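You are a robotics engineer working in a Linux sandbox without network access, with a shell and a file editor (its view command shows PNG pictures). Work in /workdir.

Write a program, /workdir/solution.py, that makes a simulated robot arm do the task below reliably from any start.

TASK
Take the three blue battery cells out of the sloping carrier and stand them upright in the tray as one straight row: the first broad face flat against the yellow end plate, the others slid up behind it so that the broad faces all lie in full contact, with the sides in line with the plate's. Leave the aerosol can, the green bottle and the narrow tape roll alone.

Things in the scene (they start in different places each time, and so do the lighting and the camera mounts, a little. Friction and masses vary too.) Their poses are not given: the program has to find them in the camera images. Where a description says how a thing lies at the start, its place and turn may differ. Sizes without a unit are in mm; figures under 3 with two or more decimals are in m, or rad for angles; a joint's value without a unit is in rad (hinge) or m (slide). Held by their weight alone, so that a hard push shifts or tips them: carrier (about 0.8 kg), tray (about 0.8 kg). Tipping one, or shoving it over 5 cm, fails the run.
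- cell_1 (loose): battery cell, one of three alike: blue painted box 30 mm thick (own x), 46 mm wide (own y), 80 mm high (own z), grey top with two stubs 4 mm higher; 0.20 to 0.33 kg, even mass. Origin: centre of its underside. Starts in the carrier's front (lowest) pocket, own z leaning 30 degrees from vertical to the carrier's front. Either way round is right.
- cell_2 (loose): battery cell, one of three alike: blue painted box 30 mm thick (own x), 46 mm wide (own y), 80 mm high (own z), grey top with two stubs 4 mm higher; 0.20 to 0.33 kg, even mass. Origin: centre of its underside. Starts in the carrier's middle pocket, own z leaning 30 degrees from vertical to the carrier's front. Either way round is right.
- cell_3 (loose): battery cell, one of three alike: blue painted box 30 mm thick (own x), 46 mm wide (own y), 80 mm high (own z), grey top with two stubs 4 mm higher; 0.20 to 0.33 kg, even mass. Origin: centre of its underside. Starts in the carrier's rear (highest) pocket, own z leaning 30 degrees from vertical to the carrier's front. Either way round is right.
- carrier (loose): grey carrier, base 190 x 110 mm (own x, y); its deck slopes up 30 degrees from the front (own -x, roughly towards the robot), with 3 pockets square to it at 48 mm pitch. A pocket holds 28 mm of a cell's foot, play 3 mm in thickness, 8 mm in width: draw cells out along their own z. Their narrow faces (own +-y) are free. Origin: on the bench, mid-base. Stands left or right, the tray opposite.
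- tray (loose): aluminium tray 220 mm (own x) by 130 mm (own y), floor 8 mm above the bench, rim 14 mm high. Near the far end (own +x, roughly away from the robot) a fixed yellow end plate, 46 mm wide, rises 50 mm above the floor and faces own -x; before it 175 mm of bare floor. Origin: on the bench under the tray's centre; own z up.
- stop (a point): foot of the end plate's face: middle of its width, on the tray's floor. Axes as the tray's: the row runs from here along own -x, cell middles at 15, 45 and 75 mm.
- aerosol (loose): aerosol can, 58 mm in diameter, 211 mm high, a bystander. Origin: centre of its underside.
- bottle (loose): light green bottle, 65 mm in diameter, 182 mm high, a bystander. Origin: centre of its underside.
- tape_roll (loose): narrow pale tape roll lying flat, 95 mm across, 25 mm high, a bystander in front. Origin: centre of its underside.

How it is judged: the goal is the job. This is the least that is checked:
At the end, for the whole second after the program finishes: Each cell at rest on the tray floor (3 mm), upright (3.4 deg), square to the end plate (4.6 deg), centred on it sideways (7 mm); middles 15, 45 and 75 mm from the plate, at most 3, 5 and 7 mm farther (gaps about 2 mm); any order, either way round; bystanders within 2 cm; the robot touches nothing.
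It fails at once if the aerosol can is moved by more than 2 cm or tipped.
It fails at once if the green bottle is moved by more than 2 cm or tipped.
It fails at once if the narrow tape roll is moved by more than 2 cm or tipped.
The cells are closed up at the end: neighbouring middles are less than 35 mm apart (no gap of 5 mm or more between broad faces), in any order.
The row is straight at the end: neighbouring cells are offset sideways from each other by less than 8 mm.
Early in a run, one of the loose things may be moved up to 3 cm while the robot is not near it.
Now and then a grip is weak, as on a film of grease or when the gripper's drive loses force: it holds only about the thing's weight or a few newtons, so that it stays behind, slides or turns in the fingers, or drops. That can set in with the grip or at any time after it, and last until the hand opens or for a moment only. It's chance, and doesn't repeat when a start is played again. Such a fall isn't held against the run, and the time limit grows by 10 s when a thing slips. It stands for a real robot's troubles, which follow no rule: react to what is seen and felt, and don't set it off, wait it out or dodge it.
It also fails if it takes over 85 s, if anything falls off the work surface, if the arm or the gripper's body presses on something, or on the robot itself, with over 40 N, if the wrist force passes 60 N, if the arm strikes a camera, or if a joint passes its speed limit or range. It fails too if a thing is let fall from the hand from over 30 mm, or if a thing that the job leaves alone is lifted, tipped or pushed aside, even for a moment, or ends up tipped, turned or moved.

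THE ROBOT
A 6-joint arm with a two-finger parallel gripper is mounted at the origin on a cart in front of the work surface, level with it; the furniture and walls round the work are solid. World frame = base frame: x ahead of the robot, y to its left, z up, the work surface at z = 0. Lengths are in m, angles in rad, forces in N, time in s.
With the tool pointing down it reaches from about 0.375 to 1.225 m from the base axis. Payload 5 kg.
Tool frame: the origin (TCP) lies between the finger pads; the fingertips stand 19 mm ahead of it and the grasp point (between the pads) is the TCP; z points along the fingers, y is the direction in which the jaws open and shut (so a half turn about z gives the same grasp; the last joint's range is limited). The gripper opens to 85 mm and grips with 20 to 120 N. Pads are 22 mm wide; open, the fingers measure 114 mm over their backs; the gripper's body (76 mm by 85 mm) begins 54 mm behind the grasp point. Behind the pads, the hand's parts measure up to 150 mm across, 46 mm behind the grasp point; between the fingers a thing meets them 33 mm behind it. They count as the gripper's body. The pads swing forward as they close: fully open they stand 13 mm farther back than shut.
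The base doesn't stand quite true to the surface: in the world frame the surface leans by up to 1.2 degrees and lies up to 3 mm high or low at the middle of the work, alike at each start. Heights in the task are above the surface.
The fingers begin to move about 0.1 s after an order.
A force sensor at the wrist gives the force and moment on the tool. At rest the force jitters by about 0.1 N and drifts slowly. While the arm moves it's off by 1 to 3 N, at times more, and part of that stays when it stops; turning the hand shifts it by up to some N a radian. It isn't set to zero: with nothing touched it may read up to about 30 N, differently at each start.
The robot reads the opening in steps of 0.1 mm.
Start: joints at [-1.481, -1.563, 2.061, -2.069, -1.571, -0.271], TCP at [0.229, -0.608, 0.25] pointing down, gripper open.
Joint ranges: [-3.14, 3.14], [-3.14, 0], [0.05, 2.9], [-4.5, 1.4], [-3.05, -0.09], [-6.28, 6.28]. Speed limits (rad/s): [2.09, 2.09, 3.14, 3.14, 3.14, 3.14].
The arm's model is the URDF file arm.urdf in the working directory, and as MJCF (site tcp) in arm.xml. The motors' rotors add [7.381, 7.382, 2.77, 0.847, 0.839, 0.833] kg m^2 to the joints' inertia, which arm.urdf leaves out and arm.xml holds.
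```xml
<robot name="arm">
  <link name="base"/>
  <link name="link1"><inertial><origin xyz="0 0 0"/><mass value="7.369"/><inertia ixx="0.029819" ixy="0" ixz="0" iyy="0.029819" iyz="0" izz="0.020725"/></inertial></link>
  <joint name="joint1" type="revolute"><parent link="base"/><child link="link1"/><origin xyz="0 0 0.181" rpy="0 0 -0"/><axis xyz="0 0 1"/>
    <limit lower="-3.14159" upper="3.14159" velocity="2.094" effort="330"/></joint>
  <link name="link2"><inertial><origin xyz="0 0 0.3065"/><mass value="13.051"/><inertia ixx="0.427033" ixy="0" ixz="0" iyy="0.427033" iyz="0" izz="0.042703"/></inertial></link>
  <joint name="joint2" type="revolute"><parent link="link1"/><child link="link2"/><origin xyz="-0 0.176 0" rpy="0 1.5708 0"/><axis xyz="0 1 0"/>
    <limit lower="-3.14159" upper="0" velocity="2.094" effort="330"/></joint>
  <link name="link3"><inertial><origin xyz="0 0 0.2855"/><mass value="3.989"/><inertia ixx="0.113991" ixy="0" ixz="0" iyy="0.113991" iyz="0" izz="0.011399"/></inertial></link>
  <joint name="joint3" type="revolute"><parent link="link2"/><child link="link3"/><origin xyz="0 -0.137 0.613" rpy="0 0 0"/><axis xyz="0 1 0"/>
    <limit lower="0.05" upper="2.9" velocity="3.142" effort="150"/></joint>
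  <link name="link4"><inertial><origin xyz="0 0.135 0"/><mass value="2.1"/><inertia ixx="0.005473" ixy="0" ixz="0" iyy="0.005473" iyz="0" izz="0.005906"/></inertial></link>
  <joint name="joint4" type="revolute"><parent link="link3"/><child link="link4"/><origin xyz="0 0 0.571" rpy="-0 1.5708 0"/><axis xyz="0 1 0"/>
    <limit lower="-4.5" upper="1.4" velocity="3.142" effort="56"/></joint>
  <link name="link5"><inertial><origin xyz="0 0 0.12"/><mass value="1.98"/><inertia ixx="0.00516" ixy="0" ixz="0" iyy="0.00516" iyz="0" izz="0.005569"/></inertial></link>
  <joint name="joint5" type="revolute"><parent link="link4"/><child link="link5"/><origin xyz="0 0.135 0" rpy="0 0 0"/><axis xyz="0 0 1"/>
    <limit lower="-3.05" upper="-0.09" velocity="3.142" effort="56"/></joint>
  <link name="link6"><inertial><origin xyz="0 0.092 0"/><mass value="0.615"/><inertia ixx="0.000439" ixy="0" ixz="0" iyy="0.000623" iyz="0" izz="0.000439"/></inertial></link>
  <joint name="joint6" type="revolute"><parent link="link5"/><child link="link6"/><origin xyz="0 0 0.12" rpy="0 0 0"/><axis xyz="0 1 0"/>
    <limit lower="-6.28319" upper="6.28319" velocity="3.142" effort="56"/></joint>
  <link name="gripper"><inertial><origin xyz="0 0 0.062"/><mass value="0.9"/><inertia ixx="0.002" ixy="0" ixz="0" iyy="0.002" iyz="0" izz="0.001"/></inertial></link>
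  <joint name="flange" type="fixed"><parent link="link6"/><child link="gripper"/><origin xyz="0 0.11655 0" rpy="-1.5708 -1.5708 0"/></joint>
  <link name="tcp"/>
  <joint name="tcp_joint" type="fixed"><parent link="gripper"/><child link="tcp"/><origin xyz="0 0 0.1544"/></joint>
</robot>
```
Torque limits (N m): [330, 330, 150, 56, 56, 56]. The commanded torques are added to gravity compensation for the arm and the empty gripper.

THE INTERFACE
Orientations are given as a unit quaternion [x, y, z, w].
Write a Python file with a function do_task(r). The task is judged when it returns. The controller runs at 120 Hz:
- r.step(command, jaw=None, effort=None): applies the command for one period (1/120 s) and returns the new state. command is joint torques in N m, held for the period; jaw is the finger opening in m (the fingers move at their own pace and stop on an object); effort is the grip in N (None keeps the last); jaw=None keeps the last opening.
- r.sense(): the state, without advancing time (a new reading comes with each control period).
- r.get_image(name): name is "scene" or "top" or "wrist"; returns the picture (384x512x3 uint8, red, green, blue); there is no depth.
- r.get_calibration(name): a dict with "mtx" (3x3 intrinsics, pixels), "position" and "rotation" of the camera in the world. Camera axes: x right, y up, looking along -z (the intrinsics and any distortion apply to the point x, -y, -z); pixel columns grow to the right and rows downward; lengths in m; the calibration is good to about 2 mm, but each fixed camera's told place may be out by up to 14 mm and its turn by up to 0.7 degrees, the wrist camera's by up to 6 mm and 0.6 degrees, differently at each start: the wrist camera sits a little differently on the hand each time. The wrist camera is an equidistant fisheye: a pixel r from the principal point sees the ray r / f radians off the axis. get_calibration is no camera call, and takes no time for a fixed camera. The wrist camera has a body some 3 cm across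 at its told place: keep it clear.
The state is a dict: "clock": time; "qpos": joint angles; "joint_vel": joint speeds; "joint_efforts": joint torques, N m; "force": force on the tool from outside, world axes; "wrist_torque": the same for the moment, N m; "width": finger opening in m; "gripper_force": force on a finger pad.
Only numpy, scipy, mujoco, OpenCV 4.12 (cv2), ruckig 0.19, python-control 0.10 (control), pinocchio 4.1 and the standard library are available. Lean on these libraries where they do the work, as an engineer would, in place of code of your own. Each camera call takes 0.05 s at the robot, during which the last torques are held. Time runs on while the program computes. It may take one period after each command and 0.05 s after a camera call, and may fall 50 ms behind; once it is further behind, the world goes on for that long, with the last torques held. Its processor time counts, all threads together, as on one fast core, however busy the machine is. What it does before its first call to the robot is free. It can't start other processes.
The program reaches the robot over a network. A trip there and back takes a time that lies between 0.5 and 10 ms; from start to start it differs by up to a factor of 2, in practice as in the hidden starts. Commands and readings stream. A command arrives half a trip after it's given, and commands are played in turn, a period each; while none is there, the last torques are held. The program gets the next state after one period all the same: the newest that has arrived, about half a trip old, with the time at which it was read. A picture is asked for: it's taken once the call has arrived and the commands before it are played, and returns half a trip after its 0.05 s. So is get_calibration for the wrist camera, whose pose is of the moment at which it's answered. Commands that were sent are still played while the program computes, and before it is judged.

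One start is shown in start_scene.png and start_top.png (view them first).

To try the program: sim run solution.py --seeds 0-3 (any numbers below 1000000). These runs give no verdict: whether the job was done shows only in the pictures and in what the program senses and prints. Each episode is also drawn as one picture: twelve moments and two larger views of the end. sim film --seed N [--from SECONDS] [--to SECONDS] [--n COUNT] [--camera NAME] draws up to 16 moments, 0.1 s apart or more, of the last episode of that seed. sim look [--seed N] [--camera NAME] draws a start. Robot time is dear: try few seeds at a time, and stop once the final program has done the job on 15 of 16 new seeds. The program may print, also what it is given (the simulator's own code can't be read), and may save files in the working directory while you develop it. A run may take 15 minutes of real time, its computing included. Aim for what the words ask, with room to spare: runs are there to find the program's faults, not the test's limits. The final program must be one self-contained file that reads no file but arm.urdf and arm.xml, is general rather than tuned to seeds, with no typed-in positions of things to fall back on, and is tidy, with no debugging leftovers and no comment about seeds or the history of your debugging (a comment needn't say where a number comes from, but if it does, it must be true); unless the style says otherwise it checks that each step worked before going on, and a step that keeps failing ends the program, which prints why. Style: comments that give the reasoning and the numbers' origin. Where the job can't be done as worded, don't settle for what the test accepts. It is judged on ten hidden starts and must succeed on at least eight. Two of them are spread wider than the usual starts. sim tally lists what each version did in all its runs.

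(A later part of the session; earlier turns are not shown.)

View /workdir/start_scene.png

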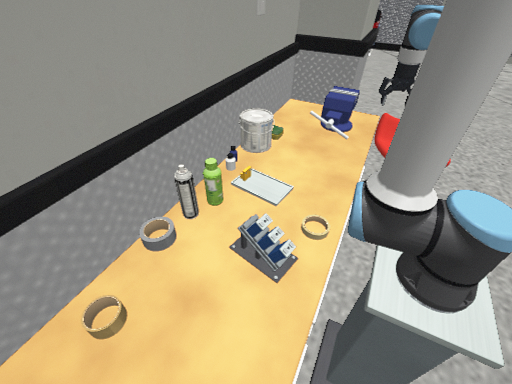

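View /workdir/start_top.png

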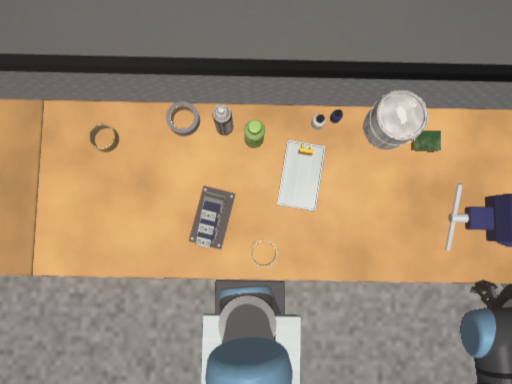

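```bash
cd /workdir; python - <<'E'
s=open('part1.py').read()
s=s.replace("import numpy as np\n","import numpy as np\nimport ruckig\n").replace("from scipy.interpolate import CubicSpline","from scipy.interpolate import BPoly, CubicSpline")
s=s.replace("box((70, 82), 46, (8, 58), PLATE, 1.0), box((82, 105), 34, (8, 40))]","box((70, 80), 46, (8, 58), PLATE, 0.5), box((80, 100), 32, (8, 46))]")
s=s.replace("pose((0, 0, 55 * MM)","pose((0, 0, 51 * MM)")
s=s.replace("box(190, 110, (0, 8), DECK), box(166, 70, (-8, 12), frame=SLOPE), box((0, 70), 60, (8, 50))]","box(190, 110, (0, 4), DECK), box(160, 66, (-8, 12), DECK, 4.0, SLOPE), box((0, 66), 56, (4, 46), DECK, 0.0)]")
s=s.replace("box(160, 66, (-8, 12), DECK, 4.0, SLOPE), box((0, 66), 56, (4, 46), DECK, 0.0)]","box(160, 66, (-8, 12), FRAME, 0.0, SLOPE), box((0, 66), 56, (4, 46), FRAME)]")
s=s.replace("""# What a surface is made of. UNKNOWN has no predictable colour.
BENCH, PAINT, CAP, METAL, DECK, PLATE, PAD, UNKNOWN = range(8)""","""# What a surface is made of. DECK and FRAME are both the carrier's grey, but FRAME is
# modelled too roughly for its edges to be used. UNKNOWN has no predictable colour.
BENCH, PAINT, CAP, METAL, DECK, PLATE, PAD, FRAME, UNKNOWN = range(9)""")
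s=s.replace("np.zeros((8, 8, 3))","np.zeros((9, 9, 3))").replace("if s.material != UNKNOWN\n","if CONTRAST[s.material].any()\n").replace("CONTRAST[CAP, [PAINT, DECK]]","CONTRAST[CAP, [PAINT, DECK, FRAME]]")
s=s.replace("    w = width / MM / 2\n    tip = 19 - 13 * (width / 0.085) ** 2","    w = width / MM / 2 + 0.5  # the pads look 1 mm farther apart than they read\n    tip = 19 - 13 * (width / OPEN) ** 2")
s=s.replace("\n\ndef finger_shapes","""
OPEN = 85 * MM


def finger_shapes""").replace("]\n\n\nOPEN","]\n\nOPEN")
s=s.replace("    return candidates[score.argmax()]","""    # Where the outline cannot tell, as along a lone straight edge, stay near the guess.
    away = np.linalg.norm(candidates[:, :3, 3] - candidates[0, :3, 3], axis=1)
    return candidates[(score * (1 - away)).argmax()]""")
s=s.replace('''        self.rgb = image.astype(np.float32)
''','''        # The lighting varies; scale the colours so that the bench's wood always looks alike.
        some = image[::4, ::4].reshape(-1, 3).astype(float)
        wood = some[(some[:, 0] > 1.1 * some[:, 1]) & (some[:, 0] > 1.4 * some[:, 2] + 10)]
        gain = WOOD_COLOUR / np.median(wood, 0) if len(wood) > 200 else np.ones(3)
        self.rgb = image * gain.astype(np.float32)
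''').replace("class View:","WOOD_COLOUR = np.array([170.0, 130.0, 76.0])\n\n\nclass View:").replace("vision\n\nWOOD","vision\n\nWOOD")
open('part1.py','w').write(s)
E
cat > part2.py <<'E'


def planar(reach, step, turn, turn_step):
    """A grid of slides and turns on the bench, as poses."""
    offsets = grid((reach, step), (reach, step), (turn, turn_step))
    return pose(offsets * (1, 1, 0), offsets * (0, 0, 1))


# Colour classes. Paint behind a smudge on the lens, or in deep shade, comes out DARK.
WOOD, BLUE, DARK, LIGHT, OTHER = range(5)


def classify(rgb):
    top = rgb.max(-1) + 8
    warmth, redness = (rgb[..., 0] - rgb[..., 2]) / top, (rgb[..., 0] - rgb[..., 1]) / top
    return np.select([(warmth < -0.3) & (top > 30) & (redness < -0.04),
                      (abs(warmth - 0.53) < 0.17) & (abs(redness - 0.225) < 0.05) & (top > 70),
                      warmth > 0.3, top < 105], [BLUE, WOOD, OTHER, DARK], LIGHT)


# How badly each colour class (columns) goes with each material (rows), from 0 to 1.
MISMATCH = np.array([
    # WOOD BLUE DARK LIGHT OTHER
    [0.0, 1.0, 0.6, 0.6, 0.3],  # BENCH
    [1.0, 0.0, 0.3, 1.0, 1.0],  # PAINT
    [1.0, 1.0, 0.3, 0.0, 0.6],  # CAP
    [1.0, 1.0, 0.6, 0.0, 0.6],  # METAL
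    [1.0, 0.9, 0.1, 0.1, 0.6],  # DECK
    [0.5, 1.0, 0.5, 0.5, 0.0],  # PLATE
    [0.2, 0.8, 0.0, 0.0, 0.0],  # PAD
    [0.1, 0.9, 0.1, 0.1, 0.1],  # FRAME
    [0.0, 0.6, 0.0, 0.0, 0.0],  # UNKNOWN
])


class Evidence:
    """Colours of random pixels round a place, for scoring poses of a cell there."""

    def __init__(self, views, centre, radius, others, rng, count=1200):
        self.samples = []
        for view in views:
            size = view.focal * radius / np.linalg.norm(centre - view.origin)
            pixels = view.project(centre) + rng.uniform(-size, size, (count, 2))
            pixels = pixels[view.shows(pixels)]
            if len(pixels):
                colour = classify(view.colours(pixels[None])[0])
                depth, material, _ = view.expect(pixels, others)
                area = (2 * radius) ** 2 / count
                self.samples.append((view.origin, view.rays(pixels), depth, colour, material, area))

    def coverage(self, poses):
        """Per view: which samples would show the paint, and which the cap, of a cell at each pose."""
        for origin, rays, depth, *rest in self.samples:
            hit = cast(poses, np.array([[THICK, WIDE, HIGH]]) / 2, origin, rays)
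            seen = hit < depth
            axis = poses[:, :3, 2]
            height = np.sum(axis * (origin - poses[:, :3, 3]), 1)[:, None] + np.where(seen, hit, 0) * (axis @ rays.T)
            yield seen & (height < 36 * MM), seen & (height >= 36 * MM), *rest

    def gain(self, poses):
        """The area (m^2) of picture that a cell at each pose explains better than no cell."""
        total = np.zeros(len(poses))
        for paint, cap, colour, material, area in self.coverage(poses):
            without = MISMATCH[material, colour]
            total += area * (paint @ (without - MISMATCH[PAINT, colour]) + cap @ (without - MISMATCH[CAP, colour]))
        return total

    def verdict(self, T):
        """Area of paint that should be in view with a cell at T, and the share of it that is not."""
        shown = wrong = 0.0
        for paint, _, colour, _, area in self.coverage(T[None]):
            shown += area * paint.sum()
            wrong += area * np.sum(MISMATCH[PAINT, colour[paint[0]]] == 1)
        return shown, wrong / max(shown, 1e-9)


def climb(evidence, T, sigma, rng, idle, rounds=7):
    """Cross-entropy search for the best cell pose near T: (pose, gain)."""
    mean, scatter, best = np.zeros(6), np.eye(6), (T, -np.inf)
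    for _ in range(rounds):
        x = np.vstack([mean, rng.multivariate_normal(mean, scatter, 127)])
        poses = nudge(T, x * sigma)
        # A slight pull (5 mm^2 at one sigma) towards T settles what the pictures leave open.
        score = evidence.gain(poses) - 5e-6 * np.sum(x ** 2, 1)
        elite = np.argsort(-score)[:12]
        if score[elite[0]] > best[1]:
            best = poses[elite[0]], score[elite[0]]
        mean, scatter = x[elite].mean(0), 0.7 * np.cov(x[elite].T) + 0.3 * scatter
        idle()
    return best


def stray_blue(view, shapes, height):
    """The middle of the largest blue patch that `shapes` do not account for, or None."""
    blue = cv2.morphologyEx(np.uint8(classify(view.rgb[::2, ::2]) == BLUE), cv2.MORPH_OPEN, np.ones((2, 2)))
    rows, columns = np.nonzero(blue)
    known = np.isin(view.expect(2.0 * np.c_[columns, rows], shapes)[1], (PAINT, PAD, UNKNOWN))
    blue[rows[known], columns[known]] = 0
    blue = cv2.morphologyEx(blue, cv2.MORPH_OPEN, np.ones((4, 4)))  # slivers along known cells
    count, _, stats, middles = cv2.connectedComponentsWithStats(blue)
    if count < 2:
        return None
    ray = view.rays(2 * middles[None, 1 + stats[1:, cv2.CC_STAT_AREA].argmax()])[0]
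    return view.origin + ray * (height - view.origin[2]) / ray[2]


class BenchMap:
    """The top picture laid flat on the bench: rough places of tray, carrier and everything else."""

    PITCH = 4 * MM  # a little over one pixel of the top camera
    CORNER = np.array([0.2, -0.8])  # the map spans what the arm can reach ahead of it

    def __init__(self, view):
        self.view = view
        xy = self.CORNER + self.PITCH * np.moveaxis(np.mgrid[:260, :400], 0, -1)
        self.colour = classify(view.colours(view.project(np.dstack([xy, 0 * xy[..., 0]]))))
        wood = cv2.morphologyEx(np.uint8(self.colour == WOOD), cv2.MORPH_OPEN, np.ones((5, 5)))
        self.bench = cv2.fillConvexPoly(np.zeros_like(wood), cv2.convexHull(cv2.findNonZero(wood)), 1)

    def find(self, length, width, colours, idle):
        """Pose of the rectangle, roughly along x, that has these colours within and wood round it."""
        within = np.float32(np.isin(self.colour, colours) & (self.bench > 0))
        wood = np.float32(self.colour == WOOD)
        x, y = np.mgrid[-36:37, -36:37] * self.PITCH
        best = (-np.inf,)
        for yaw in np.arange(-66, 67, 4) * DEG:
            beyond = np.maximum(abs(x * np.cos(yaw) + y * np.sin(yaw)) - length / 2,
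                                abs(y * np.cos(yaw) - x * np.sin(yaw)) - width / 2)
            inner, border = np.float32(beyond < 0), np.float32((beyond > 0) & (beyond < 14 * MM))
            score = cv2.filter2D(within, -1, inner / inner.sum()) + cv2.filter2D(wood, -1, border / border.sum())
            _, value, _, (column, row) = cv2.minMaxLoc(score)
            best = max(best, (value, row, column, yaw))
            idle()
        value, row, column, yaw = best
        if value < 1.35:  # 2 is a perfect match, 1 the bare bench
            raise Setback("the top camera does not show both tray and carrier")
        return pose((*(self.CORNER + self.PITCH * np.array([row, column])), 0), (0, 0, yaw))

    def obstacles(self, known):
        """Upright cylinders that cover all but the `known` bodies, and the wall behind the bench."""
        taken = np.uint8(self.colour != WOOD) & cv2.erode(self.bench, np.ones((5, 5)))
        signs = np.array(list(itertools.product((-1, 1), repeat=3)))
        for shapes in known:
            sight = np.vstack([apply(s.pose, signs * s.half) for s in shapes]) - self.view.origin
            shadow = self.view.origin[:2] - sight[:, :2] * self.view.origin[2] / sight[:, 2:]
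            hull = cv2.convexHull(np.int32(np.round((shadow - self.CORNER) / self.PITCH))[:, ::-1].copy())
            cv2.polylines(cv2.fillConvexPoly(taken, hull, 0), [hull], True, 0, 5)

        def cylinder(column, row, radius, height):
            middle = shift(*(self.CORNER + self.PITCH * np.array([row, column])), height / 2)
            return Shape(middle, np.array([radius * self.PITCH] * 2 + [height / 2]), round=True)

        # A flat tape roll shows as a tan ring. All else counts as tall as the can, the
        # tallest thing about; its leaning image includes its true footprint.
        shapes, tall = [], np.zeros_like(taken)
        joined = cv2.morphologyEx(taken, cv2.MORPH_CLOSE, np.ones((3, 3)))
        for contour in cv2.findContours(joined, cv2.RETR_EXTERNAL, cv2.CHAIN_APPROX_NONE)[0]:
            blob = cv2.drawContours(np.zeros_like(taken), [contour], 0, 1, -1)
            centre, radius = cv2.minEnclosingCircle(contour)
            hollow = cv2.circle(np.zeros_like(taken), np.int32(centre), int(radius / 2), 1, -1) > 0
            if (0.035 < radius * self.PITCH < 0.06 and np.mean(self.colour[hollow] == WOOD) > 0.7
                    and np.mean(self.colour[blob & taken > 0] == OTHER) > 0.5):
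                shapes.append(cylinder(*centre, radius, 25 * MM))
            else:
                tall |= blob
        depth = cv2.distanceTransform(tall, cv2.DIST_L2, 5)
        while depth.max() > 2.5:
            _, radius, _, centre = cv2.minMaxLoc(depth)
            shapes.append(cylinder(*centre, radius + 0.5, TALLEST))
            cv2.circle(depth, centre, int(radius) + 1, 0, -1)
        far = (self.CORNER[0] + self.PITCH * np.nonzero(self.bench[:, 200])[0].max()) / MM
        return shapes + [box((far, far + 200), 3000, (0, 1500))]


# ------------------------------------------------------------------ collision distances

class Ruler:
    """Distances between shapes, from MuJoCo, on a model of two geoms reshaped for each pair."""

    def __init__(self):
        self.model = mujoco.MjModel.from_xml_string(
            '<mujoco><worldbody><geom size="1"/><body><freejoint/><geom size="1"/></body></worldbody></mujoco>')
        self.data = mujoco.MjData(self.model)

    def distance(self, pair, limit):
        for k, s in enumerate(pair):
            self.model.geom_type[k] = mujoco.mjtGeom.mjGEOM_CYLINDER if s.round else mujoco.mjtGeom.mjGEOM_BOX
            self.model.geom_size[k] = (s.half[0], s.half[2], 0) if s.round else s.half
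            self.data.geom_xpos[k], self.data.geom_xmat[k] = s.pose[:3, 3], s.pose[:3, :3].ravel()
        return mujoco.mj_geomDistance(self.model, self.data, 0, 1, limit, None)

    def gap(self, movers, fixed, limit):
        """The least distance between two sets of shapes, up to `limit`; negative on overlap."""
        poses, halves = np.array([s.pose for s in fixed]), np.array([s.half for s in fixed])
        local = (np.array([s.pose[:3, 3] for s in movers]) - poses[:, None, :3, 3]) @ poses[:, :3, :3]
        at_least = (np.linalg.norm(np.maximum(abs(local) - halves[:, None], 0), axis=2)
                    - np.linalg.norm([s.half for s in movers], axis=1))
        for j, i in zip(*np.nonzero(at_least < limit)):
            limit = min(limit, self.distance((movers[i], fixed[j]), max(limit, MM)))
        return limit


# ------------------------------------------------------------------ arm

def tube(axis, low, high, radius):
    """A cylinder along a frame's y (1) or z (2) axis; sizes in mm."""
    turn = pose(turn=(-90 * DEG * (axis == 1), 0, 0))
    return box(2 * radius, 2 * radius, (low, high), frame=turn)._replace(round=True)


# Generous estimates of the links' housings, in the frames of link1 to link6.
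LINKS = [tube(1, -90, 260, 95), tube(2, -70, 660, 70), tube(2, -50, 620, 50),
         tube(1, -55, 135, 50), tube(2, -60, 120, 50), tube(1, -60, 125, 48)]
HAND_BODY = [box(38, 85, (-54, -33)), box(76, 85, (-154, -54))]


class Arm:
    """Kinematics and computed-torque control."""

    # Gains per unit inertia, for a 2 Hz loop. The joints have a flexible mode near 28 Hz,
    # which a velocity gain of 36 excites; this one, filtered, is a quarter of that there.
    KP, KD, KI = 180.0, 20.0, 600.0
    JOINT_SPEED = 0.75 * np.array([2.09, 2.09, 3.14, 3.14, 3.14, 3.14])
    JOINT_ACCEL = np.array([3.0, 3.0, 4.0, 7.0, 7.0, 8.0])

    def __init__(self, robot):
        self.model = mujoco.MjModel.from_xml_path("arm.xml")
        self.model.opt.gravity[:] = 0  # the robot compensates gravity itself
        self.data = mujoco.MjData(self.model)
        self.robot = robot
        self.state = robot.sense()
        self.q = np.array(self.state["qpos"])  # where the arm is told to be
        self.load = np.zeros(6)  # integral torque: a held cell's weight, mostly
        self.speed_error = np.zeros(6)
        self.force = np.array(self.state["force"])
        self.jaw, self.effort = OPEN, 80.0  # 80 N is 25 times a cell's weight
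        self.integrate = True
        self.stepped = time.process_time()

    @property
    def width(self):
        return self.state["width"]

    def tool(self, q=None):
        self.data.qpos[:] = self.q if q is None else q
        mujoco.mj_kinematics(self.model, self.data)
        T = shift(*self.data.site_xpos[0])
        T[:3, :3] = self.data.site_xmat[0].reshape(3, 3)
        return T

    def links(self, q):
        self.tool(q)
        frames = np.tile(np.eye(4), (6, 1, 1))
        frames[:, :3, :3], frames[:, :3, 3] = self.data.xmat[1:7].reshape(6, 3, 3), self.data.xpos[1:7]
        return [Shape(T @ s.pose, *s[1:]) for T, s in zip(frames, LINKS)]

    def solve(self, T, seed=None):
        """Joint angles for tool pose T, elbow up and 0.08 rad inside the limits, or None."""
        if seed is None:  # a hand-down posture that faces the goal
            base = np.arctan2(T[1, 3], T[0, 3]) - 0.3
            roll = base - np.arctan2(T[1, 1], T[0, 1]) + 1.5 * np.pi + 2 * np.pi * np.arange(-2, 2)
            roll = min(roll[abs(roll) < 5.5], key=lambda r: abs(r - self.q[5]))
            seed = (base, -1.6, 2.1, -2.07, -np.pi / 2, roll)
        q, jacobian = np.array(seed), np.zeros((6, 6))
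        for _ in range(40):
            now = self.tool(q)
            error = np.r_[T[:3, 3] - now[:3, 3], cv2.Rodrigues(T[:3, :3] @ now[:3, :3].T)[0][:, 0]]
            if abs(error).max() < 2e-5:
                low, high = self.model.jnt_range.T
                return q if np.all((q > low + 0.08) & (q < high - 0.08)) else None
            mujoco.mj_comPos(self.model, self.data)
            mujoco.mj_jacSite(self.model, self.data, jacobian[:3], jacobian[3:], 0)
            change = np.linalg.solve(jacobian.T @ jacobian + 1e-7 * np.eye(6), jacobian.T @ error)
            q += change * min(1, 0.4 / abs(change).max())
        return None

    def path(self, goal, points=None):
        """Joint angles from here to tool pose `goal`, through `points` or straight; None if out of reach."""
        if points is None:
            end = self.solve(goal, self.q)
            start = self.tool()[:3, 3]
            points = np.linspace(start, goal[:3, 3], 4 + int(np.linalg.norm(goal[:3, 3] - start) / 0.015))
        else:
            end = self.solve(goal)
        if end is None:
            return None
        path = [self.q]
        for point, q in zip(points[1:], np.linspace(self.q, end, len(points))[1:]):
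            T = self.tool(q)  # the hand turns as in a plain joint move, so the wrist never winds up
            T[:3, 3] = point
            path.append(self.solve(T, path[-1]))
            if path[-1] is None:
                return None
        return np.array(path)

    def send(self, torque):
        self.state = self.robot.step(torque, jaw=self.jaw, effort=self.effort)
        self.force += 0.25 * (self.state["force"] - self.force)
        self.stepped = time.process_time()

    def step(self, speed=0.0, accel=0.0):
        model, data = self.model, self.data
        data.qpos[:], data.qvel[:] = self.state["qpos"], speed
        mujoco.mj_forward(model, data)
        error = self.q - self.state["qpos"]
        self.speed_error += 0.5 * (speed - self.state["joint_vel"] - self.speed_error)
        torque = np.zeros(6)
        mujoco.mj_mulM(model, data, torque, self.KI * DT * error * self.integrate)
        self.load += torque
        mujoco.mj_mulM(model, data, torque, accel + self.KP * error + self.KD * self.speed_error)
        self.send(torque + self.load + data.qfrc_bias)

    def hold(self, seconds):
        for _ in range(round(seconds / DT)):
            self.step()

    def idle(self):
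        """Called during long computations: the joints have no friction and would drift unattended."""
        if time.process_time() - self.stepped > 0.7 * DT:
            self.step()

    def picture(self, camera):
        """A picture with the arm at rest, and the tool's pose at that moment."""
        for k in range(60):
            self.step()
            if k > 6 and abs(self.speed_error).max() < 0.006:
                break
        # This torque stays on while the picture is taken, so leave out the noisy damping term.
        torque = np.zeros(6)
        mujoco.mj_mulM(self.model, self.data, torque, self.KP * (self.q - self.state["qpos"]))
        self.send(self.load + torque)
        T = self.tool(self.state["qpos"])
        image = self.robot.get_image(camera)
        self.state = self.robot.sense()
        self.step()
        return image, T

    def follow(self, path, speed, accel, stop):
        """Run along a joint path within the TCP's speed and acceleration; True if `stop()` cut it short."""
        knots = np.linspace(0, 1, len(path))
        joints, tcp = CubicSpline(knots, path), CubicSpline(knots, [self.tool(q)[:3, 3] for q in path])

        def demand(order, joint_limit, tcp_limit):
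            return max((abs(joints(knots, order)) / joint_limit).max(),
                       np.linalg.norm(tcp(knots, order), axis=1).max() / tcp_limit, 1e-3)

        timer, told, out = ruckig.Ruckig(1, DT), ruckig.InputParameter(1), ruckig.OutputParameter(1)
        told.target_position = [1.0]
        told.max_velocity = [1 / max(demand(1, self.JOINT_SPEED, speed), demand(2, self.JOINT_ACCEL, accel) ** 0.5)]
        told.max_acceleration = [1 / demand(1, self.JOINT_ACCEL, accel)]
        told.max_jerk = [told.max_acceleration[0] / 0.1]  # 0.1 s ramps leave the flexible mode alone
        stopped, result = False, ruckig.Result.Working
        while result == ruckig.Result.Working:
            result = timer.update(told, out)
            out.pass_to_input(told)
            s, rate, push = out.new_position[0], out.new_velocity[0], out.new_acceleration[0]
            self.q = joints(s)
            self.step(joints(s, 1) * rate, joints(s, 1) * push + joints(s, 2) * rate ** 2)
            if not stopped and stop():
                stopped = True
                told.control_interface = ruckig.ControlInterface.Velocity
                told.max_acceleration, told.max_jerk = [2 * told.max_acceleration[0]], [6 * told.max_jerk[0]]
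        return stopped

    def move_jaws(self, width):
        """Open or close, and wait until the fingers stand still."""
        self.jaw, self.integrate = width, False  # no integrating against what the fingers touch
        widths = []
        while len(widths) < 24 or (np.ptp(widths[-8:]) > 0.25 * MM and len(widths) < 180):
            self.step()
            widths.append(self.width)
        self.integrate = True
E
cat > part3.py <<'E'


# ------------------------------------------------------------------ the job

DOWN = pose(turn=(0, np.pi, 0))  # tool down, jaws along y, camera on the -x side (towards the robot)
UP = np.array([0.0, 0.0, 1.0])
GRIP_HEIGHT = 18 * MM  # above the cell's middle: deep, yet 7 mm between the stubs and the palm
STEEPEST = 56 * DEG  # tool tilt beyond which the wrist gets too near the bench
STAND_OFF = 75 * MM  # from here the camera sees the whole cell between the open fingers
RUN_UP = 12 * MM  # a cell is stood this far behind its slot, clear of the row even if it rocks
CARRY_HEIGHT = 42 * MM  # low, to keep a fall short, but above the rim even if the cell slides down
BUMP = 15.0  # N: far above the force sensor's error in motion, far below the 40 N allowed

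# `held` is the cell's pose in the tool frame; `lift` is the way out, as a world vector.
Grasp = namedtuple("Grasp", "tool held width opening lift")


def tilt(T):
    """Angle of the tool from straight down."""
    return angle(T[:3, 2], -UP)


def moved(T, offset):
    return shift(*offset) @ T


def slot(k):
    """The k-th place of the row, in the tray's frame."""
    return shift(STOP - (k + 0.5) * THICK, 0, FLOOR + HIGH / 2)


def grasp_choices():
    """Tool poses in the cell's frame, as (cost, pose, width), the jaws on two opposite sides."""
    choices = []
    for quarter, lean in itertools.product(range(4), range(-165, 181, 15)):
        width, depth = (THICK, WIDE) if quarter % 2 else (WIDE, THICK)
        # On a lying cell the pads move up towards the hand, to keep the tips off the bench.
        for inset in (depth / 2, 8 * MM, 4 * MM) if 30 <= abs(lean) <= 150 else (depth / 2,):
            where = (-np.sign(lean) * (depth / 2 - inset), 0, GRIP_HEIGHT * (1 if abs(lean) <= 90 else -1))
            G = pose(turn=(0, 0, quarter * np.pi / 2)) @ pose(where, (0, np.pi - lean * DEG, 0))
            choices.append((abs(lean) * DEG + 0.6 * (quarter % 2) + 0.3 * (inset < 8 * MM), G, width))
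    return choices


class Job:
    def __init__(self, robot):
        self.ruler, self.rng, self.choices = Ruler(), np.random.default_rng(0), grasp_choices()
        self.nearby = planar(40 * MM, 4 * MM, 12 * DEG, 2 * DEG)  # a thing may get moved by 3 cm
        self.robot, self.arm = robot, Arm(robot)
        self.idle = self.arm.idle
        self.tray = self.carrier = None
        self.bench, self.obstacles = np.eye(4), []
        self.cells = [None] * 3  # last known resting poses; None while lost or in the hand
        self.holding = self.grasp = None  # which cell is in the hand, and how
        self.trouble_at = None  # where something went wrong, until the hand has looked round there
        self.pressed = set()  # cells that were felt to close up

    # ---- what is where

    def shapes(self, without=None):
        """All that stands on the bench, but for "tray", "carrier" or a cell's number."""
        bodies = [("tray", TRAY, self.tray), ("carrier", CARRIER, self.carrier)]
        bodies += [(i, CELL, T) for i, T in enumerate(self.cells)]
        return self.obstacles + [s for name, body, T in bodies if name != without and T is not None
                                 for s in placed(T, body)]

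    def scenery(self, without=None):
        """As shapes(), with the held cell: all that may hide something in a picture."""
        held = [] if self.holding in (None, without) else placed(self.arm.tool() @ self.grasp.held, CELL)
        return self.shapes(without) + held

    def in_tray(self, T):
        """A cell's x, y and yaw in the tray if it stands upright on its floor, else None."""
        L = inv(self.tray) @ T
        x, y, z = L[:3, 3]
        if angle(L[:3, 2], UP) < 6 * DEG and abs(z - FLOOR - HIGH / 2) < 5 * MM and abs(x) < 0.1 and abs(y) < 0.05:
            return x, y, (np.arctan2(L[1, 0], L[0, 0]) + np.pi / 2) % np.pi - np.pi / 2
        return None

    def in_pocket(self, T):
        return any(np.linalg.norm((inv(P) @ T)[:2, 3]) < 12 * MM and angle(P[:3, 2], T[:3, 2]) < 15 * DEG
                   for P in self.carrier @ np.array(POCKETS))

    def row(self):
        """The cells that are in place, from the plate on."""
        row = []
        for k in range(3):
            for i in self.pressed - set(row):
                spot = self.cells[i] is not None and self.in_tray(self.cells[i])
                # The limits allow for the camera's error; the touch is what shows contact.
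                if spot and np.all(np.abs(np.subtract(spot, (slot(k)[0, 3], 0, 0))) < (2.5 * MM, 3 * MM, 2.5 * DEG)):
                    row.append(i)
                    break
            else:
                break
        return row

    # ---- looking

    def look(self):
        image, tool = self.arm.picture("wrist")
        return View(image, self.mtx, tool @ self.mount, True, placed(tool, finger_shapes(self.arm.width)))

    def calibrate(self):
        """Find the wrist camera's true place on the hand from the open pads in its picture."""
        told = self.robot.get_calibration("wrist")
        image, tool = self.arm.picture("wrist")
        mount = inv(tool) @ pose(told["position"], Rotation.from_quat(told["rotation"]).as_rotvec())
        views = [View(image, told["mtx"], mount, True)]
        # Hang the pads on the told camera frame, so that their offset is the mount's error.
        pads = placed(inv(mount), finger_shapes(self.arm.width)[:4])
        T = sweep(views, pads, mount @ pose(grid((9 * MM, 1.5 * MM), (9 * MM, 1.5 * MM), (6 * MM, 3 * MM))), [], self.idle)
        T, share = fit_outline(views, pads, T, [], mount, spread([4] * 3, [0.35] * 3), self.idle)
        if share < 0.5:
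            raise Setback("the wrist camera does not show the finger pads where they should be")
        self.mtx, self.mount = told["mtx"], mount @ inv(T) @ mount

    def refit(self, name, views, first=False):
        """Update the tray's or the carrier's pose, and that of the cells in it. False if not seen."""
        old = getattr(self, name)
        body, inside = (TRAY, self.in_tray) if name == "tray" else (CARRIER, self.in_pocket)
        riders = [i for i, T in enumerate(self.cells) if T is not None and inside(T)]
        cells, self.cells = self.cells, [None if i in riders else T for i, T in enumerate(self.cells)]
        others, self.cells = self.scenery(name), cells
        body = body + [s._replace(material=UNKNOWN) for i in riders for s in placed(inv(old) @ cells[i], CELL)]
        # At first the top camera's error (3 cm) comes on top, and the bench's lean is unknown.
        moves = planar(65 * MM, 5 * MM, 15 * DEG, 3 * DEG) if first else self.nearby
        sigma = spread((10, 10, 4), (1, 1, 4)) if first else spread((5, 5, 1), (0.25, 0.25, 3))
        T = sweep(views, body, old @ moves, others, self.idle)
        T, share = fit_outline(views, body, T, others, T, sigma, self.idle)
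        if share < 0.55:
            return False
        setattr(self, name, T)
        for i in riders:
            self.cells[i] = T @ inv(old) @ cells[i]
        return True

    def fit_cell(self, i, views, guess, sigma):
        """Cell i's pose near `guess`, by colour and then by outline; None if it is not there."""
        others = self.scenery(i)
        evidence = Evidence(views, guess[:3, 3], 55 * MM + sigma[:3].max(), others, self.rng)
        rough, _ = climb(evidence, guess, sigma, self.rng, self.idle)
        T, share = fit_outline(views, CELL, rough, others, guess, sigma, self.idle)
        return T if share > 0.55 and evidence.verdict(T)[1] < 0.2 else None

    def track(self, i, views):
        """Update resting cell i; if it is not about where it was, it is lost."""
        # A standing cell can only have slid or turned on the floor.
        standing = self.in_tray(self.cells[i])
        sigma = spread((4, 4, 0.7), (0.4, 0.4, 4)) if standing else spread((3, 3, 3), (3, 3, 3))
        guess, self.cells[i] = self.cells[i], self.fit_cell(i, views, self.cells[i], sigma)
        if self.cells[i] is None:
            self.trouble_at = guess[:3, 3]
            raise Setback("a cell is not where it was expected")

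    def check_grip(self, view):
        """Measure the cell in the hand; returns how far its foot has moved there."""
        tool, before = view.camera @ inv(self.mount), self.grasp.held
        # Between parallel pads it can only slide along them and turn about the jaws' axis.
        free = abs(before[1, :3]) < 0.7
        for slide, turn in ((6, 6), (18, 30)):
            sigma = spread(np.where(free, slide, 0.7), np.where(free, 0.5, turn))
            T = self.fit_cell(self.holding, [view], tool @ before, sigma)
            if T is not None:
                self.grasp = self.grasp._replace(held=inv(tool) @ T)
                return np.linalg.norm(((self.grasp.held - before) @ (0, 0, -HIGH / 2, 1))[[0, 2]])
        return np.inf

    def view_from(self, target, azimuth=0.0, slant=0.0, distance=0.24):
        """Move the camera to look at a point from above, or at a slant from one side."""
        lean = pose(target, slant * np.array([-np.sin(azimuth), np.cos(azimuth), 0]))
        # The offset puts the target mid-picture, clear of the fingers.
        self.travel(lean @ DOWN @ shift(-0.03, 0.015, -distance))
        return self.look()

    def explore(self):
        """Calibrate the wrist camera and find everything."""
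        self.calibrate()
        told, (image, _) = self.robot.get_calibration("top"), self.arm.picture("top")
        camera = pose(told["position"], Rotation.from_quat(told["rotation"]).as_rotvec())
        chart = BenchMap(View(image, told["mtx"], camera, False))
        self.tray = chart.find(0.22, 0.13, [LIGHT], self.idle)
        self.carrier = chart.find(0.19, 0.11, [DARK, BLUE], self.idle)
        self.cells = [self.carrier @ P for P in POCKETS]
        rough = np.array([self.tray, self.carrier])
        obstacles = chart.obstacles([placed(self.tray, TRAY), self.shapes("tray")])
        self.obstacles = obstacles
        for name in ("tray", "carrier"):
            for distance in (0.25, 0.33):  # both above the tallest obstacle
                view = self.view_from(getattr(self, name)[:3, 3] * (1, 1, 0), distance=distance)
                if self.refit(name, [view], first=True) and self.refit(name, [view]):
                    break
            else:
                raise Setback(f"the wrist camera does not find the {name}")
        # The two corrections show the top camera's error, unless one of the two was moved meanwhile.
        errors = (np.array([self.tray, self.carrier]) - rough)[:, :3, 3] * (1, 1, 0)
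        agree = np.linalg.norm(errors[0] - errors[1]) < 15 * MM
        self.obstacles = placed(shift(*(errors.mean(0) if agree else min(errors, key=np.linalg.norm))), obstacles)
        self.obstacles.append(box(150, 150, 150, frame=shift(*self.robot.get_calibration("scene")["position"])))
        across = unit(self.carrier[:3, 3] - self.tray[:3, 3])
        normal = self.tray[:3, 2] - across * (across @ self.tray[:3, 2])
        self.bench = pose(self.tray[:3, 3], np.cross(UP, unit(normal)))

    def recheck(self, views):
        """Update all that these views show; cells that are not where they were count as lost."""
        for name in ("tray", "carrier"):
            self.refit(name, views)
        for i, T in enumerate(self.cells):
            if T is not None:
                shown, _ = Evidence(views, T[:3, 3], 55 * MM, self.scenery(i), self.rng).verdict(T)
                if shown > 500e-6:  # a fifth of a narrow face; with less, nothing can be said
                    try:
                        self.track(i, views)
                    except Setback:
                        pass

    def slanted_views(self, target):
        """Two views of a point from different sides, the robot's side if possible."""
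        views, last = [], None
        for azimuth in np.array([-115, 115, -80, 80, 180, -35, 35]) * DEG:
            if len(views) < 2 and (last is None or np.cos(azimuth - last) < 0.45):
                try:
                    views.append(self.view_from(target, azimuth, 30 * DEG, 0.2))
                    last = azimuth
                except Unreachable:
                    pass
        return views

    def locate(self, i, views, near):
        """Find cell i, lying any way, near a point. True on success."""
        others = self.scenery(i)
        evidence = Evidence(views, near, 85 * MM, others, self.rng, 900)
        # Start along the first view's line of sight, as the height is not known.
        sight = unit(views[0].origin - near)
        starts = pose(near + self.rng.normal(0, 8 * MM, (3072, 3)) + np.outer(self.rng.uniform(-0.02, 0.07, 3072), sight),
                      Rotation.random(3072, random_state=self.rng).as_rotvec())
        gains = []
        for batch in np.split(starts, 24):
            gains.extend(evidence.gain(batch))
            self.idle()
        found = [climb(evidence, T, spread([7] * 3, [15] * 3), self.rng, self.idle, 6)
                 for T in starts[np.argsort(gains)[-6:]]]
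        rough = max(found, key=lambda f: f[1])[0]
        # A box looks much the same end for end or rolled a quarter turn; try these too.
        evidence = Evidence(views, rough[:3, 3], 60 * MM, others, self.rng)
        found = [climb(evidence, rough @ pose(turn=(flip, 0, 0)) @ pose(turn=(0, 0, roll)),
                       spread([4] * 3, (6, 6, 15)), self.rng, self.idle, 6)
                 for flip in (0, np.pi) for roll in (0, np.pi / 2)]
        rough = max(found, key=lambda f: f[1])[0]
        self.cells[i] = self.fit_cell(i, views, rough, spread([3] * 3, [5] * 3))
        return self.cells[i] is not None

    def survey(self):
        """After trouble: look again at everything near it, and find every lost cell."""
        self.arm.jaw = OPEN
        middle = (self.tray[:3, 3] + self.carrier[:3, 3]) / 2
        spots = [self.trouble_at, self.tray[:3, 3], self.carrier[:3, 3], middle]
        for spot, distance in zip(spots, (0.25, 0.28, 0.28, 0.42)):
            view = self.view_from(spot * (1, 1, 0), distance=distance)
            self.recheck([view])
            for _ in range(2):
                lost = [i for i, T in enumerate(self.cells) if T is None]
                near = stray_blue(view, self.scenery(), 30 * MM) if lost else None
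                if near is not None:
                    views = [view] + self.slanted_views(near)
                    self.locate(lost[0], views, near)
                    self.recheck(views)
            if all(T is not None for T in self.cells):
                self.trouble_at = None
                return
        raise Setback("a cell cannot be found")

    # ---- moving

    def solids(self, without=None):
        return self.shapes(without) + [box(1200, 3000, (-200, 0), frame=self.bench)]

    def hand(self, tool, width, held=None):
        camera = box(36, 36, (-20, 30), frame=self.mount)
        return placed(tool, finger_shapes(width) + HAND_BODY + [camera] + ([] if held is None else placed(held, CELL)))

    def clearance(self, q, hand, solids, limit):
        """Least distance of arm and hand (shapes in the tool frame) from `solids` and from the arm."""
        self.idle()
        hand, links = placed(self.arm.tool(q), hand), self.arm.links(q)
        return min(self.ruler.gap(hand + links[2:], solids, limit),
                   self.ruler.gap(hand + links[4:], links[:2], limit), self.ruler.gap(hand, links[2:3], limit))

    def crowding(self, points):
        """A cost for TCP positions near bystanders: a sure berth for the hand, and room for a fall."""
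        cost = 0.0
        for s in self.obstacles:
            tall = 2 * s.half[2] > 0.1
            if s.round and (tall or self.holding is not None):
                room = np.linalg.norm(points[:, :2] - s.pose[:2, 3], axis=1) - s.half[0]
                low = points[:, 2] < TALLEST + 0.03
                cost = np.maximum(cost, np.maximum((0.14 if tall else 0.08) - room, 0) * (low | (not tall)))
        return float(np.mean(cost))

    def run(self, path, speed, accel, touch=None):
        """Follow a path, watching force and grip. `touch` = (direction, N) ends it, returning True."""
        arm, rest, events = self.arm, self.arm.force.copy(), []

        def stop():
            push = arm.force - rest
            if self.holding is not None and arm.width < self.grasp.width - 5 * MM:
                events.append("slip")
            elif touch is not None and -push @ touch[0] > touch[1]:
                events.append("touch")
            elif np.linalg.norm(push) > BUMP:
                events.append("bump")
            return bool(events)

        start = arm.q
        arm.follow(path, speed, accel, stop)
        if events == ["bump"]:  # back off the way the hand came
            here, back = arm.tool(), arm.tool(start)[:3, 3] - arm.tool()[:3, 3]
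            retreat = arm.path(moved(here, back * min(1, 0.015 / max(np.linalg.norm(back), MM))))
            if retreat is not None:
                arm.follow(retreat, 0.1, 1.0, lambda: False)
            self.trouble_at = here[:3, 3]
            raise Setback("the hand bumped into something")
        self.check_held()
        return bool(events)

    def check_held(self):
        if self.holding is not None and self.arm.width < self.grasp.width - 5 * MM:
            self.holding, self.trouble_at = None, self.arm.tool()[:3, 3]
            raise Setback("the cell slipped out of the fingers")

    def line(self, goal, speed=0.2, accel=1.0, touch=None):
        path = self.arm.path(goal)
        if path is None:
            raise Unreachable("a straight move is out of reach")
        return self.run(path, speed, accel, touch)

    def travel(self, goal):
        """Move to a tool pose along the shortest of a family of curves that keeps clear of everything."""
        arm, laden = self.arm, self.holding is not None
        hand = self.hand(np.eye(4), self.grasp.width, self.grasp.held) if laden else \
            self.hand(np.eye(4), max(arm.width, arm.jaw))
        solids, end = self.solids(), arm.solve(goal)
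        margins = [] if end is None else [self.clearance(q, hand, solids, 15 * MM) for q in (arm.q, end)]
        if end is None or margins[1] < MM:
            raise Unreachable("the goal is out of reach or taken")
        a, b = arm.tool()[:3, 3], goal[:3, 3]
        curves = []
        for rise, out in itertools.product((0, 0.03, 0.07, 0.14, 0.25), (0, 0.04, -0.04, 0.09, -0.09, 0.15, -0.15)):
            knots = np.linspace(a, b, 6)
            if rise:  # leave and arrive vertically
                knots[1], knots[4] = a + rise * UP, b + rise * UP
                knots[2:4, 2] = max(a[2], b[2]) + rise
            knots[2:4, 0] += out
            points = BPoly(knots[:, None], [0, 1])(np.linspace(0, 1, 30))
            length = np.linalg.norm(np.diff(points, axis=0), axis=1).sum()
            curves.append((length + 12 * self.crowding(points), points))
            self.idle()
        for _, points in sorted(curves, key=lambda c: c[0]):
            path = arm.path(goal, points)
            # The full margin holds but near an end that is itself in a tighter spot.
            needed = np.minimum(12 * MM, np.minimum(margins[0] + 0.1 * np.linalg.norm(points - a, axis=1),
                                                    margins[1] + 0.1 * np.linalg.norm(points - b, axis=1)) - 1.5 * MM)
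            if path is not None and all(self.clearance(q, hand, solids, 15 * MM) > need
                                        for q, need in zip(path[1:], needed[1:])):
                # Gently with a cell, which then loads the grip by little more than its weight.
                self.run(path, *((0.35, 1.0) if laden else (0.6, 2.0)))
                return
        raise Unreachable("no clear way to the goal")

    # ---- handling

    def fits(self, tools, hand, solids, margin):
        """Whether the arm reaches all these tool poses with room to spare."""
        self.idle()
        if self.ruler.gap(placed(tools[0], hand), solids, 2 * margin) < margin:  # the quick test first
            return False
        joints = [self.arm.solve(T) for T in tools]
        return all(q is not None and self.clearance(q, hand, solids, 2 * margin) >= margin for q in joints)

    def plan_grasp(self, i):
        """The best grasp that is clear; a cell in a pocket must leave along its own axis."""
        cell, solids, others = self.cells[i], self.solids(), self.solids(i)
        lift = 50 * MM * (unit((self.carrier @ SLOPE)[:3, 2]) if self.in_pocket(cell) else UP)  # 22 mm clear of a pocket
        ranked = []
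        for cost, G, width in self.choices:
            tool = cell @ G
            if tilt(tool) < STEEPEST:
                # A steep wrist, a camera on the far side and nearness to bystanders count against it.
                wrist = apply(tool, np.array([[0, 0, -0.15]])) * (1, 1, 0)
                ranked.append((cost + 0.3 * tilt(tool) + 4 * max(tilt(tool) - 47 * DEG, 0) + 0.15 * tool[0, 0]
                               + 3 * self.crowding(wrist), tool, width))
        for _, tool, width in sorted(ranked, key=lambda r: r[0]):
            if self.fits([tool, moved(tool, lift)], self.hand(np.eye(4), width), others, 2.5 * MM):
                approach = [tool @ shift(z=-back) for back in np.linspace(0, STAND_OFF, 4)]
                for opening in (width + 24 * MM, width + 10 * MM):
                    if self.fits(approach, self.hand(np.eye(4), opening), solids, 2.5 * MM):
                        return Grasp(tool, inv(tool) @ cell, width, opening, lift)
        raise Unreachable("there is no clear grasp on a cell")

    def close(self, i, grasp):
        self.arm.move_jaws(0.0)
        if abs(self.arm.width - grasp.width) > 3 * MM:
            self.arm.move_jaws(grasp.opening)
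            self.trouble_at = self.cells[i][:3, 3]
            raise Setback("the fingers did not close on a cell")
        # The pads have centred the cell and squared it to themselves.
        held = grasp.held.copy()
        across = held[:3, abs(held[1, :3]).argmax()]
        held[:3, :3] = Rotation.from_rotvec(np.cross(across, (0, np.sign(across[1]), 0))).as_matrix() @ held[:3, :3]
        held[1, 3] = 0
        self.holding, self.grasp = i, grasp._replace(held=held)
        self.pressed.discard(i)

    def release(self):
        i, self.holding = self.holding, None
        self.cells[i] = self.arm.tool(self.arm.state["qpos"]) @ self.grasp.held
        self.arm.move_jaws(self.grasp.width + 14 * MM)

    def withdraw(self):
        self.line(self.arm.tool() @ shift(z=-55 * MM), 0.3, 1.5)

    def pick(self, i):
        """Grip cell i and lift it clear."""
        arm = self.arm
        for _ in range(3):  # aim, look from close by, and aim again if that changed much
            grasp = self.plan_grasp(i)
            arm.jaw = grasp.opening
            self.travel(grasp.tool @ shift(z=-STAND_OFF))
            views = [self.look()]
            if self.in_pocket(self.cells[i]):
                self.refit("carrier", views)
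            self.track(i, views)
            aimed, grasp = grasp, self.plan_grasp(i)
            if abs(grasp.tool - aimed.tool)[:3, 3].max() < 6 * MM and abs(grasp.tool - aimed.tool).max() < 0.1:
                break
        else:
            raise Setback("a cell's measured pose does not settle")
        arm.jaw = grasp.opening
        self.line(grasp.tool)
        self.close(i, grasp)
        rest, self.cells[i] = self.cells[i], None
        try:
            # See whether it comes along while it can still simply be put back.
            self.line(moved(grasp.tool, 0.3 * grasp.lift), 0.1, 0.6)
            if self.check_grip(self.look()) > 6 * MM:
                self.line(grasp.tool, 0.04, touch=(-unit(grasp.lift), 4.0))
                self.release()
                self.withdraw()
                self.trouble_at = rest[:3, 3]
                raise Setback("the cell did not come along")
            self.line(moved(grasp.tool, grasp.lift), 0.15, 0.8)
        except Setback:
            if self.holding is None:
                self.cells[i] = rest  # the first place to look for it
            raise

    def plan_set_down(self):
        """Where to put the held cell: (its pose, the tool's pose there, the tool's pose before)."""
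        behind = slot(len(self.row()))[0, 3] - RUN_UP
        here = inv(self.tray) @ self.arm.tool()
        # Best is its place in the tray; else farther back; else the bench, for another grasp.
        spots = [(x, 0, FLOOR) for x in (behind, -45 * MM, -75 * MM)]
        spots += [(here[0, 3] + x, here[1, 3] + y, 0) for x, y in sorted(grid((0.12, 0.04), (0.16, 0.04)), key=np.linalg.norm)]
        # A cell picked up by its foot cannot be stood up in one go; it is laid on a side first.
        rests = [(np.zeros(3), HIGH)] + [(s * np.pi / 2 * np.eye(3)[k], size) for k, size in ((1, THICK), (0, WIDE)) for s in (1, -1)]
        solids, held = self.solids(), self.grasp.held
        hand = self.hand(np.eye(4), self.grasp.width + 14 * MM)
        laden = hand + placed(held, CELL)
        for (turn, size), (x, y, z) in itertools.product(rests, spots):
            cells = [self.tray @ pose((x, y, z + size / 2), (0, 0, yaw)) @ pose(turn=turn) for yaw in np.arange(4) * np.pi / 2]
            # Square to the row if possible, the hand and its camera on the robot's side.
            costs = [k % 2 + (T @ inv(held))[0] @ (0.3, 0, -1, 0) for k, T in enumerate(cells)]
            for cell in np.array(cells)[np.argsort(costs)]:
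                tool = cell @ inv(held)
                if tilt(tool) > STEEPEST + 6 * DEG or (z == 0 and not self.on_bench(cell)):
                    continue
                # Wait well behind the row, where the camera also sees the tray's near end.
                wait = moved(tool, CARRY_HEIGHT * UP - self.tray[:3, 0] * (max(x + 45 * MM, 0) if z else 0))
                if self.fits([tool], hand, solids, 2.5 * MM) and \
                        self.fits([moved(tool, 8 * MM * UP), wait], laden, solids, 4 * MM):
                    return cell, tool, wait
        raise Unreachable("there is no room to put the cell down")

    def on_bench(self, T):
        return self.crowding(T[None, :3, 3]) < 0.02 and T[0, 3] > min(self.tray[0, 3], self.carrier[0, 3]) - 0.03

    def put_down(self):
        """Carry the held cell to the tray and stand it there."""
        i = self.holding
        self.check_grip(self.look())
        self.check_held()
        self.travel(self.plan_set_down()[2])
        view = self.look()
        self.check_grip(view)
        self.refit("tray", [view])
        self.check_held()
        cell, tool, wait = self.plan_set_down()
        if abs(wait - self.arm.tool())[:3, :3].max() > 0.1:  # it has turned in the fingers
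            self.travel(wait)
        # The last 7 mm go by touch; an earlier touch means that it slid down meanwhile.
        early = self.line(moved(tool, 7 * MM * UP), 0.15, 0.8, touch=(-UP, 6.0))
        self.arm.hold(0.08)
        if not early and not self.line(moved(tool, -7 * MM * UP), 0.02, 0.4, touch=(-UP, 3.0)):
            self.line(wait)
            raise Setback("the cell did not meet the floor")
        self.release()
        rest = inv(cell) @ self.cells[i]
        self.cells[i] = cell @ shift(rest[0, 3], rest[1, 3])
        try:
            self.track(i, [self.look()])
        finally:
            if self.cells[i] is None or tilt(self.arm.tool()) > 10 * DEG or not self.slidable(i):
                self.withdraw()

    def slidable(self, i):
        """Whether cell i stands in line with the row, not ahead of the next slot."""
        spot = self.in_tray(self.cells[i])
        return bool(spot) and spot[0] < slot(len(self.row()))[0, 3] + 5 * MM and abs(spot[1]) < 15 * MM and abs(spot[2]) < 20 * DEG

    def slide_up(self, i):
        """Grip standing cell i from above and slide it forward until it touches."""
        arm, k = self.arm, len(self.row())
        grip = shift(z=GRIP_HEIGHT) @ DOWN

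        def tool_at(x, y=0.0, yaw=0.0, above=0.0):
            return self.tray @ pose((x, y, FLOOR + HIGH / 2 + above), (0, 0, yaw)) @ grip

        if abs(arm.tool() - tool_at(*self.in_tray(self.cells[i])))[:3, 3].max() > 30 * MM:
            arm.jaw = WIDE + 24 * MM
            self.travel(tool_at(*self.in_tray(self.cells[i]), above=STAND_OFF))
            views = [self.look()]
            self.refit("tray", views)
            self.track(i, views)
            if not self.slidable(i):
                return
        x, y, yaw = self.in_tray(self.cells[i])
        tool, goal = tool_at(x, y, yaw), slot(k)[0, 3]
        self.line(tool)
        self.close(i, Grasp(tool, inv(tool) @ self.cells[i], WIDE, WIDE + 14 * MM, None))
        self.cells[i] = None
        # Skimming half a millimetre above the floor keeps floor friction out of the force.
        self.line(tool_at(goal - np.clip(goal - x, 4 * MM, 7 * MM), above=0.5 * MM), 0.08, 0.5)
        arm.hold(0.1)
        # The force must beat the friction of the cells ahead, to close any gap there too. If
        # the tray gives way first, running 3 mm past the slot has closed the gaps as well.
        self.line(tool_at(goal + 3 * MM, above=0.5 * MM), 0.012, 0.3, touch=(self.tray[:3, 0], 3.0 + 1.5 * k))
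        self.release()
        self.pressed.add(i)
        self.withdraw()
        self.line(moved(arm.tool(), 0.02 * UP - 0.05 * self.tray[:3, 0]), 0.3, 1.5)
        views = [self.look()]
        self.refit("tray", views)
        self.track(i, views)
        if i not in self.row():
            raise Setback("a cell did not end up in its slot")

    def inspect(self):
        """Look at the finished row from one side, where all three cells show."""
        side = np.sign(self.carrier[1, 3] - self.tray[1, 3])
        self.recheck([self.view_from((self.tray @ slot(1))[:3, 3], side * 115 * DEG, 30 * DEG, 0.2)])
        if len(self.row()) < 3:
            raise Setback("the row is not right at the last look")

    def next_cell(self):
        """Strays before the carrier's cells, as they may be in the way; and the front pocket first."""
        def rank(i):
            T = self.cells[i]
            if self.in_pocket(T):
                return 3, T[2, 3]
            x, y = (inv(self.tray) @ T)[:2, 3]
            return (1 if abs(x) < 0.13 and abs(y) < 0.08 else 2), -x

        return min(set(range(3)) - set(self.row()), key=rank)

    def advance(self):
        """Take the next step that the state of things calls for. True once the row is finished."""
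        if self.holding is not None:
            self.put_down()
        elif self.trouble_at is not None:
            self.survey()
        elif len(self.row()) == 3:
            self.inspect()
            return True
        elif self.slidable(i := self.next_cell()):
            self.slide_up(i)
        else:
            self.pick(i)
        return False


def do_task(r):
    cv2.setNumThreads(1)
    job = Job(r)
    try:
        job.explore()
    except Setback as setback:
        print(f"Stopped: {setback}.")
        return
    setbacks = Counter()
    while True:
        try:
            if job.advance():
                print(f"The row is finished after {job.arm.state['clock']:.1f} s.")
                break
        except Setback as setback:
            setbacks[str(setback)] += 1
            print(f"At {job.arm.state['clock']:.1f} s: {setback}.")
            if setbacks[str(setback)] > 4:
                print("Stopped: this keeps happening.")
                break
    job.arm.hold(0.2)
    job.arm.send(job.arm.load)  # the last torque stays on after the program ends
E
python - <<'E'
s=open('part1.py').read()
s=s.replace("from collections import namedtuple","from collections import Counter, namedtuple")
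s=s.replace('retries."""\n','retries."""\n\n\nclass Unreachable(Setback):\n    """No clear motion was found for a step."""\n')
s=s.replace("OPEN = 85 * MM\n","TALLEST = 215 * MM  # the aerosol can\nOPEN = 85 * MM\n")
open('solution.py','w').write(s+open('part2.py').read()+open('part3.py').read())
E
cat > t1.py <<'E'
from solution import *
import solution as S,pickle
np.set_printoptions(precision=3,suppress=True,linewidth=200)
sh,L=pickle.load(open('data/p1_0.461.pkl','rb')); c=sh[0][2]
cam=pose(c['position'],Rotation.from_quat(c['rotation']).as_rotvec())
out=[]
for f in ['start_top.png']+[f'pics/look_{i}.png' for i in range(7,16)]+[None]*2:
    im=cv2.imread(f)[...,::-1] if f else sh[0][1]
    t=time.process_time();v=View(im,c['mtx'],cam,False); m=BenchMap(v); tr=m.find(.22,.13,[LIGHT],lambda:0); ca=m.find(.19,.11,[DARK,BLUE],lambda:0)
    ob=m.obstacles([placed(tr,TRAY),placed(ca,CARRIER)+[s for P in POCKETS for s in placed(ca@P,CELL)]]); print(time.process_time()-t,tr[:2,3],ca[:2,3],len(ob))
    o=np.array([(60,130,180),(255,0,0),(40,40,40),(200,200,200),(0,255,0)],np.uint8)[m.colour]
    px=lambda p:np.int32(np.round((p[...,:2]-m.CORNER)/m.PITCH))[...,::-1]
    for s in ob[:-1]: cv2.circle(o,px(s.pose[:3,3]).tolist(),int(s.half[0]/m.PITCH),(0,0,255) if s.half[2]>.05 else (255,0,255))
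    for T,h in ((tr,(.11,.065,0)),(ca,(.095,.055,0))): cv2.polylines(o,[px(apply(T,np.array([(1,1,0),(1,-1,0),(-1,-1,0),(-1,1,0)])*h)).copy()],True,(255,255,0))
    out.append(cv2.resize(o[200:20:-1,::-1],None,fx=1.5,fy=1.5,interpolation=0))
cv2.imwrite('m.png',np.vstack([np.hstack(out[i:i+3]) for i in (0,3,6,9)]))
R=Ruler()
print(R.gap([box(10,10,10)],[box(10,10,10,frame=pose((.02,0,0),(0,0,.3)))],.015),R.gap([box(10,10,10)],[box(10,10,10,frame=shift(.008))],.015),R.gap([tube(1,0,100,10)],[box(1200,3000,(-200,-14))],.015))
E
python t1.py
```

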